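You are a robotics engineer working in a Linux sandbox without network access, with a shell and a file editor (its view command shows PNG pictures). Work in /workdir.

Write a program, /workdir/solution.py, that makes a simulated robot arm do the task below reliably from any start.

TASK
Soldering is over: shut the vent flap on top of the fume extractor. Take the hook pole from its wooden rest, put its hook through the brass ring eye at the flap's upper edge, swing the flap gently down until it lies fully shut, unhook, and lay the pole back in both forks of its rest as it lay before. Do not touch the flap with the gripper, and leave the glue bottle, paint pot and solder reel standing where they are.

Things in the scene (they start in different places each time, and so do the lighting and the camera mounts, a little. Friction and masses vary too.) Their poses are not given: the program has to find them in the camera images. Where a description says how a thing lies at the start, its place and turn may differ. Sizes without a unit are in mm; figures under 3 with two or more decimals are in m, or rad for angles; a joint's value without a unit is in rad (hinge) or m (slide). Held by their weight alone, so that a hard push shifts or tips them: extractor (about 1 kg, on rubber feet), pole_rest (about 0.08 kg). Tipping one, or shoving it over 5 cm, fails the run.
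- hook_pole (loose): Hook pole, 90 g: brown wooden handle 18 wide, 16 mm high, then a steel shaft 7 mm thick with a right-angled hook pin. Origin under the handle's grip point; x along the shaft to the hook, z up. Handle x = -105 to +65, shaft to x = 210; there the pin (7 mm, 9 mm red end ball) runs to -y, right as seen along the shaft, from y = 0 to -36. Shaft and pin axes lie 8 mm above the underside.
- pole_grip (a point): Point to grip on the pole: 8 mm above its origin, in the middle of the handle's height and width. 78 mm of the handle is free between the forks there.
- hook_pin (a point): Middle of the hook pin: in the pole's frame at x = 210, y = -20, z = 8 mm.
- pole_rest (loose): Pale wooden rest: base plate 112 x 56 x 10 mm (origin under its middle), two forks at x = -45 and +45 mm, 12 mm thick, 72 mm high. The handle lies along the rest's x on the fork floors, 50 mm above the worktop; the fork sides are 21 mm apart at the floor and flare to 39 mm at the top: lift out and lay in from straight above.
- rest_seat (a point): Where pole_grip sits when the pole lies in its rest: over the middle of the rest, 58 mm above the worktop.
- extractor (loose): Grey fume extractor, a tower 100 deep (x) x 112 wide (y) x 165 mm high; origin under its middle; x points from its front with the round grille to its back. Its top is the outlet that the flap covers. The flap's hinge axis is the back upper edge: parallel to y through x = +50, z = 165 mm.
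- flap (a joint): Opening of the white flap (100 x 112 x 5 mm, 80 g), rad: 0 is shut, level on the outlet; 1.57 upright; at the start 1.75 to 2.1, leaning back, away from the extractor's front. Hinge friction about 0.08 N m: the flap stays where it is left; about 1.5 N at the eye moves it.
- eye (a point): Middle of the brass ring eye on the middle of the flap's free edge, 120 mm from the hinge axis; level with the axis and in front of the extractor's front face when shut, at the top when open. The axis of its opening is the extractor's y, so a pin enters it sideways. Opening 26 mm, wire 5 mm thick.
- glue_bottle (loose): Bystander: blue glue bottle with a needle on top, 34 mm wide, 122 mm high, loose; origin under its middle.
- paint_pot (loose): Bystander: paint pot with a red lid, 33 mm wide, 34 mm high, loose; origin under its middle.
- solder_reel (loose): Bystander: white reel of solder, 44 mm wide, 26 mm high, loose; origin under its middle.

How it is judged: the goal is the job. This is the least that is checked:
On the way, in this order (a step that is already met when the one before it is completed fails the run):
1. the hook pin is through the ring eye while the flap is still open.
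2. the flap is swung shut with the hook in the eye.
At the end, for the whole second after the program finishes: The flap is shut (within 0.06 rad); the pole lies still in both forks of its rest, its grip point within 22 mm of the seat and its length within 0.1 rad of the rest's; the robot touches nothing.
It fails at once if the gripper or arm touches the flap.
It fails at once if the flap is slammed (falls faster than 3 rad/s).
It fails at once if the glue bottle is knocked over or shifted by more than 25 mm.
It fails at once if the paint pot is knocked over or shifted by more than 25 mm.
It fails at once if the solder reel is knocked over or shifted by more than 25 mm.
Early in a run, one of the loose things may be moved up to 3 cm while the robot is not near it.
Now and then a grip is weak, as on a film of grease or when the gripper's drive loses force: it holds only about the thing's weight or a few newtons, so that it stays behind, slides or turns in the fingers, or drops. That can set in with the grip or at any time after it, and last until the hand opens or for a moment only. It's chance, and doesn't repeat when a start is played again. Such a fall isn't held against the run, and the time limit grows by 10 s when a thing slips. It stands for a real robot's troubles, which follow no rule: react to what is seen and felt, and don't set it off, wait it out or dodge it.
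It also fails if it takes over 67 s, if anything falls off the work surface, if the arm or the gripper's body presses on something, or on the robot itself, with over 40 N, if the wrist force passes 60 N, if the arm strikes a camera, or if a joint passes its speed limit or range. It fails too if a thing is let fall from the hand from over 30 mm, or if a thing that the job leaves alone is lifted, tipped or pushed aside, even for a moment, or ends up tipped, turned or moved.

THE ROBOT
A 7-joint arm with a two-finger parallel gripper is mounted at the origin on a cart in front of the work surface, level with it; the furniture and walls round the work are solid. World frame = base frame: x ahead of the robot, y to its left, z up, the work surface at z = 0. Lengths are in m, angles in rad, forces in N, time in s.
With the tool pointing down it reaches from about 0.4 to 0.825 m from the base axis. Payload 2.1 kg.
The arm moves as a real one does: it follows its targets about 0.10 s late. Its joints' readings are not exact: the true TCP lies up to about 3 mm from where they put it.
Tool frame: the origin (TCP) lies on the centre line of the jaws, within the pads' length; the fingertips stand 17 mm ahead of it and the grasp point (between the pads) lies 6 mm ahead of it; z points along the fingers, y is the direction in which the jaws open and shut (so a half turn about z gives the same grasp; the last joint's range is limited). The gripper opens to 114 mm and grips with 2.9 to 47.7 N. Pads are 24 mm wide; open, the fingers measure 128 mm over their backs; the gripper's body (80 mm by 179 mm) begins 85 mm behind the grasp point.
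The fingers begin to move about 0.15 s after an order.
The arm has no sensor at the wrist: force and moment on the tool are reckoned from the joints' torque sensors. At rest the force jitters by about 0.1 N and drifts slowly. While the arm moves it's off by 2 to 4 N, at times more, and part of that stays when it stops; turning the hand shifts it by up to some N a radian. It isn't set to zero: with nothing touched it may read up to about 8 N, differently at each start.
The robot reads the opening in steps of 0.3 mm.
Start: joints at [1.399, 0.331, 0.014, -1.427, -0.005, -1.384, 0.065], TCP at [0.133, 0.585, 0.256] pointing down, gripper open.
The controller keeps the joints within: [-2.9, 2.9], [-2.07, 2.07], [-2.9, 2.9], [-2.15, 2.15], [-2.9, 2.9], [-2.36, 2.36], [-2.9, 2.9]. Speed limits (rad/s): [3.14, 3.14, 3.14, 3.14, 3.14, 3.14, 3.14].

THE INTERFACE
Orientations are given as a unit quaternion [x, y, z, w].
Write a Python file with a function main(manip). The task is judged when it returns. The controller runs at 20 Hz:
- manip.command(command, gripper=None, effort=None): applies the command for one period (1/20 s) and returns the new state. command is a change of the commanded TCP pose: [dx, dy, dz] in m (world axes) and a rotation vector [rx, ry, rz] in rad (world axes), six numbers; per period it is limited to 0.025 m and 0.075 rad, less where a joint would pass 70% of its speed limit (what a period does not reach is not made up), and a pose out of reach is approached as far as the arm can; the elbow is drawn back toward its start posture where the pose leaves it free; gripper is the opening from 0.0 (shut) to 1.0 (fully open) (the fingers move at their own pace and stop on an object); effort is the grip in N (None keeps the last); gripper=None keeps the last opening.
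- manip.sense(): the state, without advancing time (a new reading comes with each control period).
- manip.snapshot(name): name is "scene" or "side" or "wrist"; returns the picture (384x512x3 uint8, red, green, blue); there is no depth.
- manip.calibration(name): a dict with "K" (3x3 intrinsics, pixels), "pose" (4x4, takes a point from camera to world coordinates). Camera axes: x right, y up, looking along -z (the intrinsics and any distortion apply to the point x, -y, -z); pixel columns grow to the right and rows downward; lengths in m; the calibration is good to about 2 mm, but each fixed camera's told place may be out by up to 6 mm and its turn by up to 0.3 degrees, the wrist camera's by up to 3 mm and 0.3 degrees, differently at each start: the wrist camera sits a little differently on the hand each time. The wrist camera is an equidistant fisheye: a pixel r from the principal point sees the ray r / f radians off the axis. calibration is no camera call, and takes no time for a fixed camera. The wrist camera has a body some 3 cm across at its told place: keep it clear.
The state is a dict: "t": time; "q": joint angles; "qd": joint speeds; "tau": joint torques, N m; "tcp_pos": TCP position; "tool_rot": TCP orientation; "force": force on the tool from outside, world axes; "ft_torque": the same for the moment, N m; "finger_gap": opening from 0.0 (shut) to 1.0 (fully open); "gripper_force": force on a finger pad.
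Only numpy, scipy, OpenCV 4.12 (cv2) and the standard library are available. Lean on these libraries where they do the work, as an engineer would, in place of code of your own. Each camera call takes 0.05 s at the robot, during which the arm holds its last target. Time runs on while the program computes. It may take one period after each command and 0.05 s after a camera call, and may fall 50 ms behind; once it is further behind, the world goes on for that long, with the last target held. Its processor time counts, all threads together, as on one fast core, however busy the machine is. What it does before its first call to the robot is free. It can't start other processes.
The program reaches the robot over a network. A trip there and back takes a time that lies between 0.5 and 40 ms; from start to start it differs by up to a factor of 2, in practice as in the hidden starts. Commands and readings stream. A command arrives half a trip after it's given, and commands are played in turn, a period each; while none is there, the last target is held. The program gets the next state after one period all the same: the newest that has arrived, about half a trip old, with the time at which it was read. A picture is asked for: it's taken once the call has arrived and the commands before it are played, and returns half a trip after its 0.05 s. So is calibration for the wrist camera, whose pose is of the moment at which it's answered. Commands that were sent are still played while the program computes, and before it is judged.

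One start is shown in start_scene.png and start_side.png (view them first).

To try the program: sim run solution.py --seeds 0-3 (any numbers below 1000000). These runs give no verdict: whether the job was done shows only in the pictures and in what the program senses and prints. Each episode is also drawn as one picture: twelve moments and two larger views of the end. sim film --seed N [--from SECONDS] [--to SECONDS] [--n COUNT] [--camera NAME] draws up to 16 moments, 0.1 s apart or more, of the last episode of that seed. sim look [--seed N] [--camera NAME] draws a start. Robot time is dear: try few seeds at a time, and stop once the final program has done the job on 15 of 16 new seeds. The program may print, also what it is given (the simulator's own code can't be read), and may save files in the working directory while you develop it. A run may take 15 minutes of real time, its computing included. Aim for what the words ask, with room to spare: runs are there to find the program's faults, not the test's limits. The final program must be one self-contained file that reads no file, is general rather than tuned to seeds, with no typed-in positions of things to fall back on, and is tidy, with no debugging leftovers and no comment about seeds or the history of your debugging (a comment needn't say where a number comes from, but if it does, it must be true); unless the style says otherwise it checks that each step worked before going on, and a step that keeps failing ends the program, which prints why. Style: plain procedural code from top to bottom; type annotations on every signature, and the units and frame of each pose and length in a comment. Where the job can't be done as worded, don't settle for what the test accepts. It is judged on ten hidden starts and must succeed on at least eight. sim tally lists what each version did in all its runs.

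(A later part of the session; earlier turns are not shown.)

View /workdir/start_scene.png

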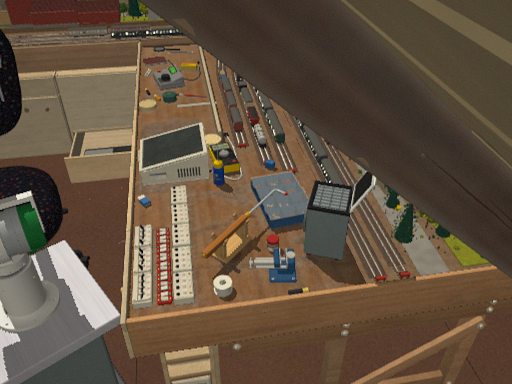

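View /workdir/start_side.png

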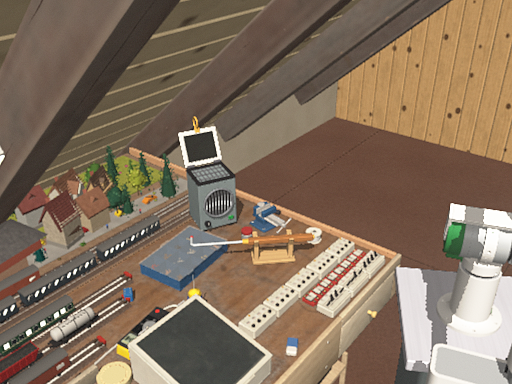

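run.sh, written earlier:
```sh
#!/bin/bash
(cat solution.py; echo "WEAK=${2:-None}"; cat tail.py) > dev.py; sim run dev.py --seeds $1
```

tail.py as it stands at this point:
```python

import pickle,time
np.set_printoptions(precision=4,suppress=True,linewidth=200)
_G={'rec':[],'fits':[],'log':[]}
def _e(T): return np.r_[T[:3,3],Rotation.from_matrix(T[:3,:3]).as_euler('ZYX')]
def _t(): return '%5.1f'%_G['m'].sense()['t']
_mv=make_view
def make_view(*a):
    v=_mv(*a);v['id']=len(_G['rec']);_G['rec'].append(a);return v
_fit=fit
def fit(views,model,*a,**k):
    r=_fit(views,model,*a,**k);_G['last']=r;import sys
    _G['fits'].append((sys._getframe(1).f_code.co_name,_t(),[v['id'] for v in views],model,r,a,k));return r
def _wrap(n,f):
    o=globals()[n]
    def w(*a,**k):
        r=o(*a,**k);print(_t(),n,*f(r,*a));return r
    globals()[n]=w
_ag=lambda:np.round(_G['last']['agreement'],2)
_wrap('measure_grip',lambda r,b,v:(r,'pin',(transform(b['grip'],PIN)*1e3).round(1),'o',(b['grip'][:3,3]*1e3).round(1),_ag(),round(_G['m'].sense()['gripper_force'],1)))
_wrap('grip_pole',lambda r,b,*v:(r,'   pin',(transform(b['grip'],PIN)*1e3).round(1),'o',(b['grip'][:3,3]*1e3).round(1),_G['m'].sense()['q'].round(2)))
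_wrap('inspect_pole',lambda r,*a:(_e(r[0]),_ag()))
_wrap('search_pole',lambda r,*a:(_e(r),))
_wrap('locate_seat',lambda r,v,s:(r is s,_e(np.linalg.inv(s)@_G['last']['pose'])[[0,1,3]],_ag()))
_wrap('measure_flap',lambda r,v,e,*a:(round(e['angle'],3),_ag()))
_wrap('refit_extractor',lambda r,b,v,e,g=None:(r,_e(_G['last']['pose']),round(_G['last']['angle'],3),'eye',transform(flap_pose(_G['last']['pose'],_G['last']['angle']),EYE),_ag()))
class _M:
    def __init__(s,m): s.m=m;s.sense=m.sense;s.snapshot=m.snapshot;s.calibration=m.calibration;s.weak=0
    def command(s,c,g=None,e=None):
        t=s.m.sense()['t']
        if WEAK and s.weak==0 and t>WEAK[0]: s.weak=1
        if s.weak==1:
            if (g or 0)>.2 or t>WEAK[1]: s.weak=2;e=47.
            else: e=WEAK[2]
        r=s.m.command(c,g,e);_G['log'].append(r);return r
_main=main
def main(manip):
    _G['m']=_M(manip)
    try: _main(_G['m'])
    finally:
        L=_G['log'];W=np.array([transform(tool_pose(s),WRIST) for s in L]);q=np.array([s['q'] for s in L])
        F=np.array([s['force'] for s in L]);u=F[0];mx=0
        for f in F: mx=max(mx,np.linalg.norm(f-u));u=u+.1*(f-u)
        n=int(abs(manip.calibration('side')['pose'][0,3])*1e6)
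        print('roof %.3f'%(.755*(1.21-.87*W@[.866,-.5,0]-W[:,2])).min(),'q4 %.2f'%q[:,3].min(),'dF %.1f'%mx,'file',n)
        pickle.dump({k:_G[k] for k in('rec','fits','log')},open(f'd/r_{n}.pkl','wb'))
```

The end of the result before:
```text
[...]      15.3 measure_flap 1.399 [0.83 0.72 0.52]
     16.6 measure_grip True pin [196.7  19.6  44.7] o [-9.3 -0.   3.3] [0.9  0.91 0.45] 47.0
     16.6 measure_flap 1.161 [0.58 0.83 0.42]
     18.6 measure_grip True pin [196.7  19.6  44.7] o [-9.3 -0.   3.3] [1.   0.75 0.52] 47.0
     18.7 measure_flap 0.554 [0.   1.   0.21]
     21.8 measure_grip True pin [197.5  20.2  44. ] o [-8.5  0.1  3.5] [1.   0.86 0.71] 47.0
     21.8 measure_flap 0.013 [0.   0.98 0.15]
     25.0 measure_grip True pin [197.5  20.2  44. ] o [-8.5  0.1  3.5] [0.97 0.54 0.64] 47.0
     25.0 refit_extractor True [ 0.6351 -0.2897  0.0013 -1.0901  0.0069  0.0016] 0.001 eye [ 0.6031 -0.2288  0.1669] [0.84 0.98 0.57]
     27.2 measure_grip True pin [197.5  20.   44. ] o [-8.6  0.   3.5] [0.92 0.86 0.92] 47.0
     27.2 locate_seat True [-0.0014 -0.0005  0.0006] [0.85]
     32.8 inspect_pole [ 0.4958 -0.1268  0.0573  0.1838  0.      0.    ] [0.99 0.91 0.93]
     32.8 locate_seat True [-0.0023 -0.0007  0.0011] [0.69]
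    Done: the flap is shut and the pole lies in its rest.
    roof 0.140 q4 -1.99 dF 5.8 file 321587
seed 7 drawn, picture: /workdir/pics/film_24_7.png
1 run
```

```bash
cd /workdir; python3 - <<'E'
t=open('tail.py').read()
t=t.replace("        return r\n    def command","        if s.weak==1 and WEAK[2]==0: r['finger_gap']=r['gripper_force']=0.\n        return r\n    def command")
t=t.replace("        if s.weak==1:\n","        if s.weak==1 and WEAK[2]==0:\n            if (g or 0)>.2: s.weak=2\n            else: g=.19\n        elif s.weak==1:\n")
open('tail.py','w').write(t)
E
./run.sh 8 "(8.4,99,0,0)"; ./run.sh 10 "(16.3,99,0,0)"
```

```text
seed 8: ran (14.96 s, 0.53 s of it while the program computed)
  peaks (forces smoothed over 0.04 s; joint_speed as a share of its limit): {'wrist_N': 1.55, 'joint_speed': 0.57}
  printed:
      0.2 search_pole [ 0.5036 -0.0993  0.0583 -0.2346  0.      0.    ]
      4.3 inspect_pole [ 0.5045 -0.0925  0.0577 -0.2321  0.      0.    ] [1.   0.96 0.91]
      6.4 grip_pole True    pin [196.2  20.   45.4] o [-9.7 -0.2  3.7] [ 0.16  0.3  -0.29 -1.99  0.1  -0.66  0.05]
      7.4 measure_grip True pin [196.2  21.2  44.1] o [-9.8  0.3  3.8] [0.94 0.79 0.87] 47.0
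      9.6 measure_grip False pin [196.2  21.2  44.1] o [-9.8  0.3  3.8] [0.94 0.79 0.87] 0.0
     12.3 search_pole [ 0.5676 -0.1231  0.0534 -0.6037  0.1065  0.0038]
    Stopped: the pole has rolled over.
    roof 0.143 q4 -2.00 dF 4.5 file 348286
seed 8 drawn, picture: /workdir/pics/film_25_8.png
1 run
seed 10: ran (21.07 s, 0.82 s of it while the program computed)
  peaks (forces smoothed over 0.04 s; joint_speed as a share of its limit): {'wrist_N': 1.59, 'joint_speed': 0.56}
  printed:
      0.2 search_pole [ 0.4847 -0.1334  0.0575 -0.1537  0.      0.    ]
      4.4 inspect_pole [ 0.4842 -0.1396  0.0569 -0.1455  0.      0.    ] [0.99 0.96 0.88]
      6.5 grip_pole True    pin [196.3  19.6  45.5] o [-9.6 -0.4  3.8] [ 0.06  0.29 -0.31 -2.01  0.17 -0.67 -0.21]
      7.4 measure_grip False pin [196.3  19.6  45.5] o [-9.6 -0.4  3.8] [0.99 0.96 0.88] 0.0
    The grip gave way or the pole does not lie right; taking it again.
      9.4 grip_pole True    pin [196.   20.3  45.7] o [-9.8  0.1  3.9] [ 0.07  0.28 -0.31 -2.02  0.15 -0.66 -0.14]
     10.4 measure_grip True pin [196.   20.5  44.9] o [-9.9  0.   4. ] [0.92 0.92 0.85] 47.0
     12.8 measure_grip True pin [196.   20.5  44.9] o [-9.9  0.   4. ] [0.95 0.59 0.76] 47.0
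     12.8 refit_extractor True [ 0.6754 -0.3527  0.0021 -0.8652  0.0716 -0.0508] 1.962 eye [ 0.7608 -0.4313  0.2702] [1.   0.64 0.78]
     14.3 measure_grip True pin [196.   20.5  44.9] o [-9.9  0.   4. ] [0.97 0.41 0.44] 47.0
     14.3 refit_extractor True [ 0.6759 -0.353   0.0016 -0.8656  0.0684 -0.0494] 1.957 eye [ 0.7601 -0.4309  0.2702] [0.97 0.62 0.59]
     16.9 measure_grip False pin [196.   20.5  44.9] o [-9.9  0.   4. ] [0.97 0.62 0.59] 0.0
     17.0 measure_flap 1.87 [0.94 0.59 0.66]
    The hook lost the eye or the grip gave way; backing out.
     19.7 search_pole [ 0.6228 -0.2488  0.0324  0.0198 -0.0603 -0.0112]
    Stopped: the pole has fallen too near the extractor or the glue bottle.
    roof 0.117 q4 -2.02 dF 4.2 file 334396
seed 10 drawn, picture: /workdir/pics/film_26_10.png
1 run
```

View /workdir/pics/film_25_8.png

View /workdir/pics/film_26_10.png

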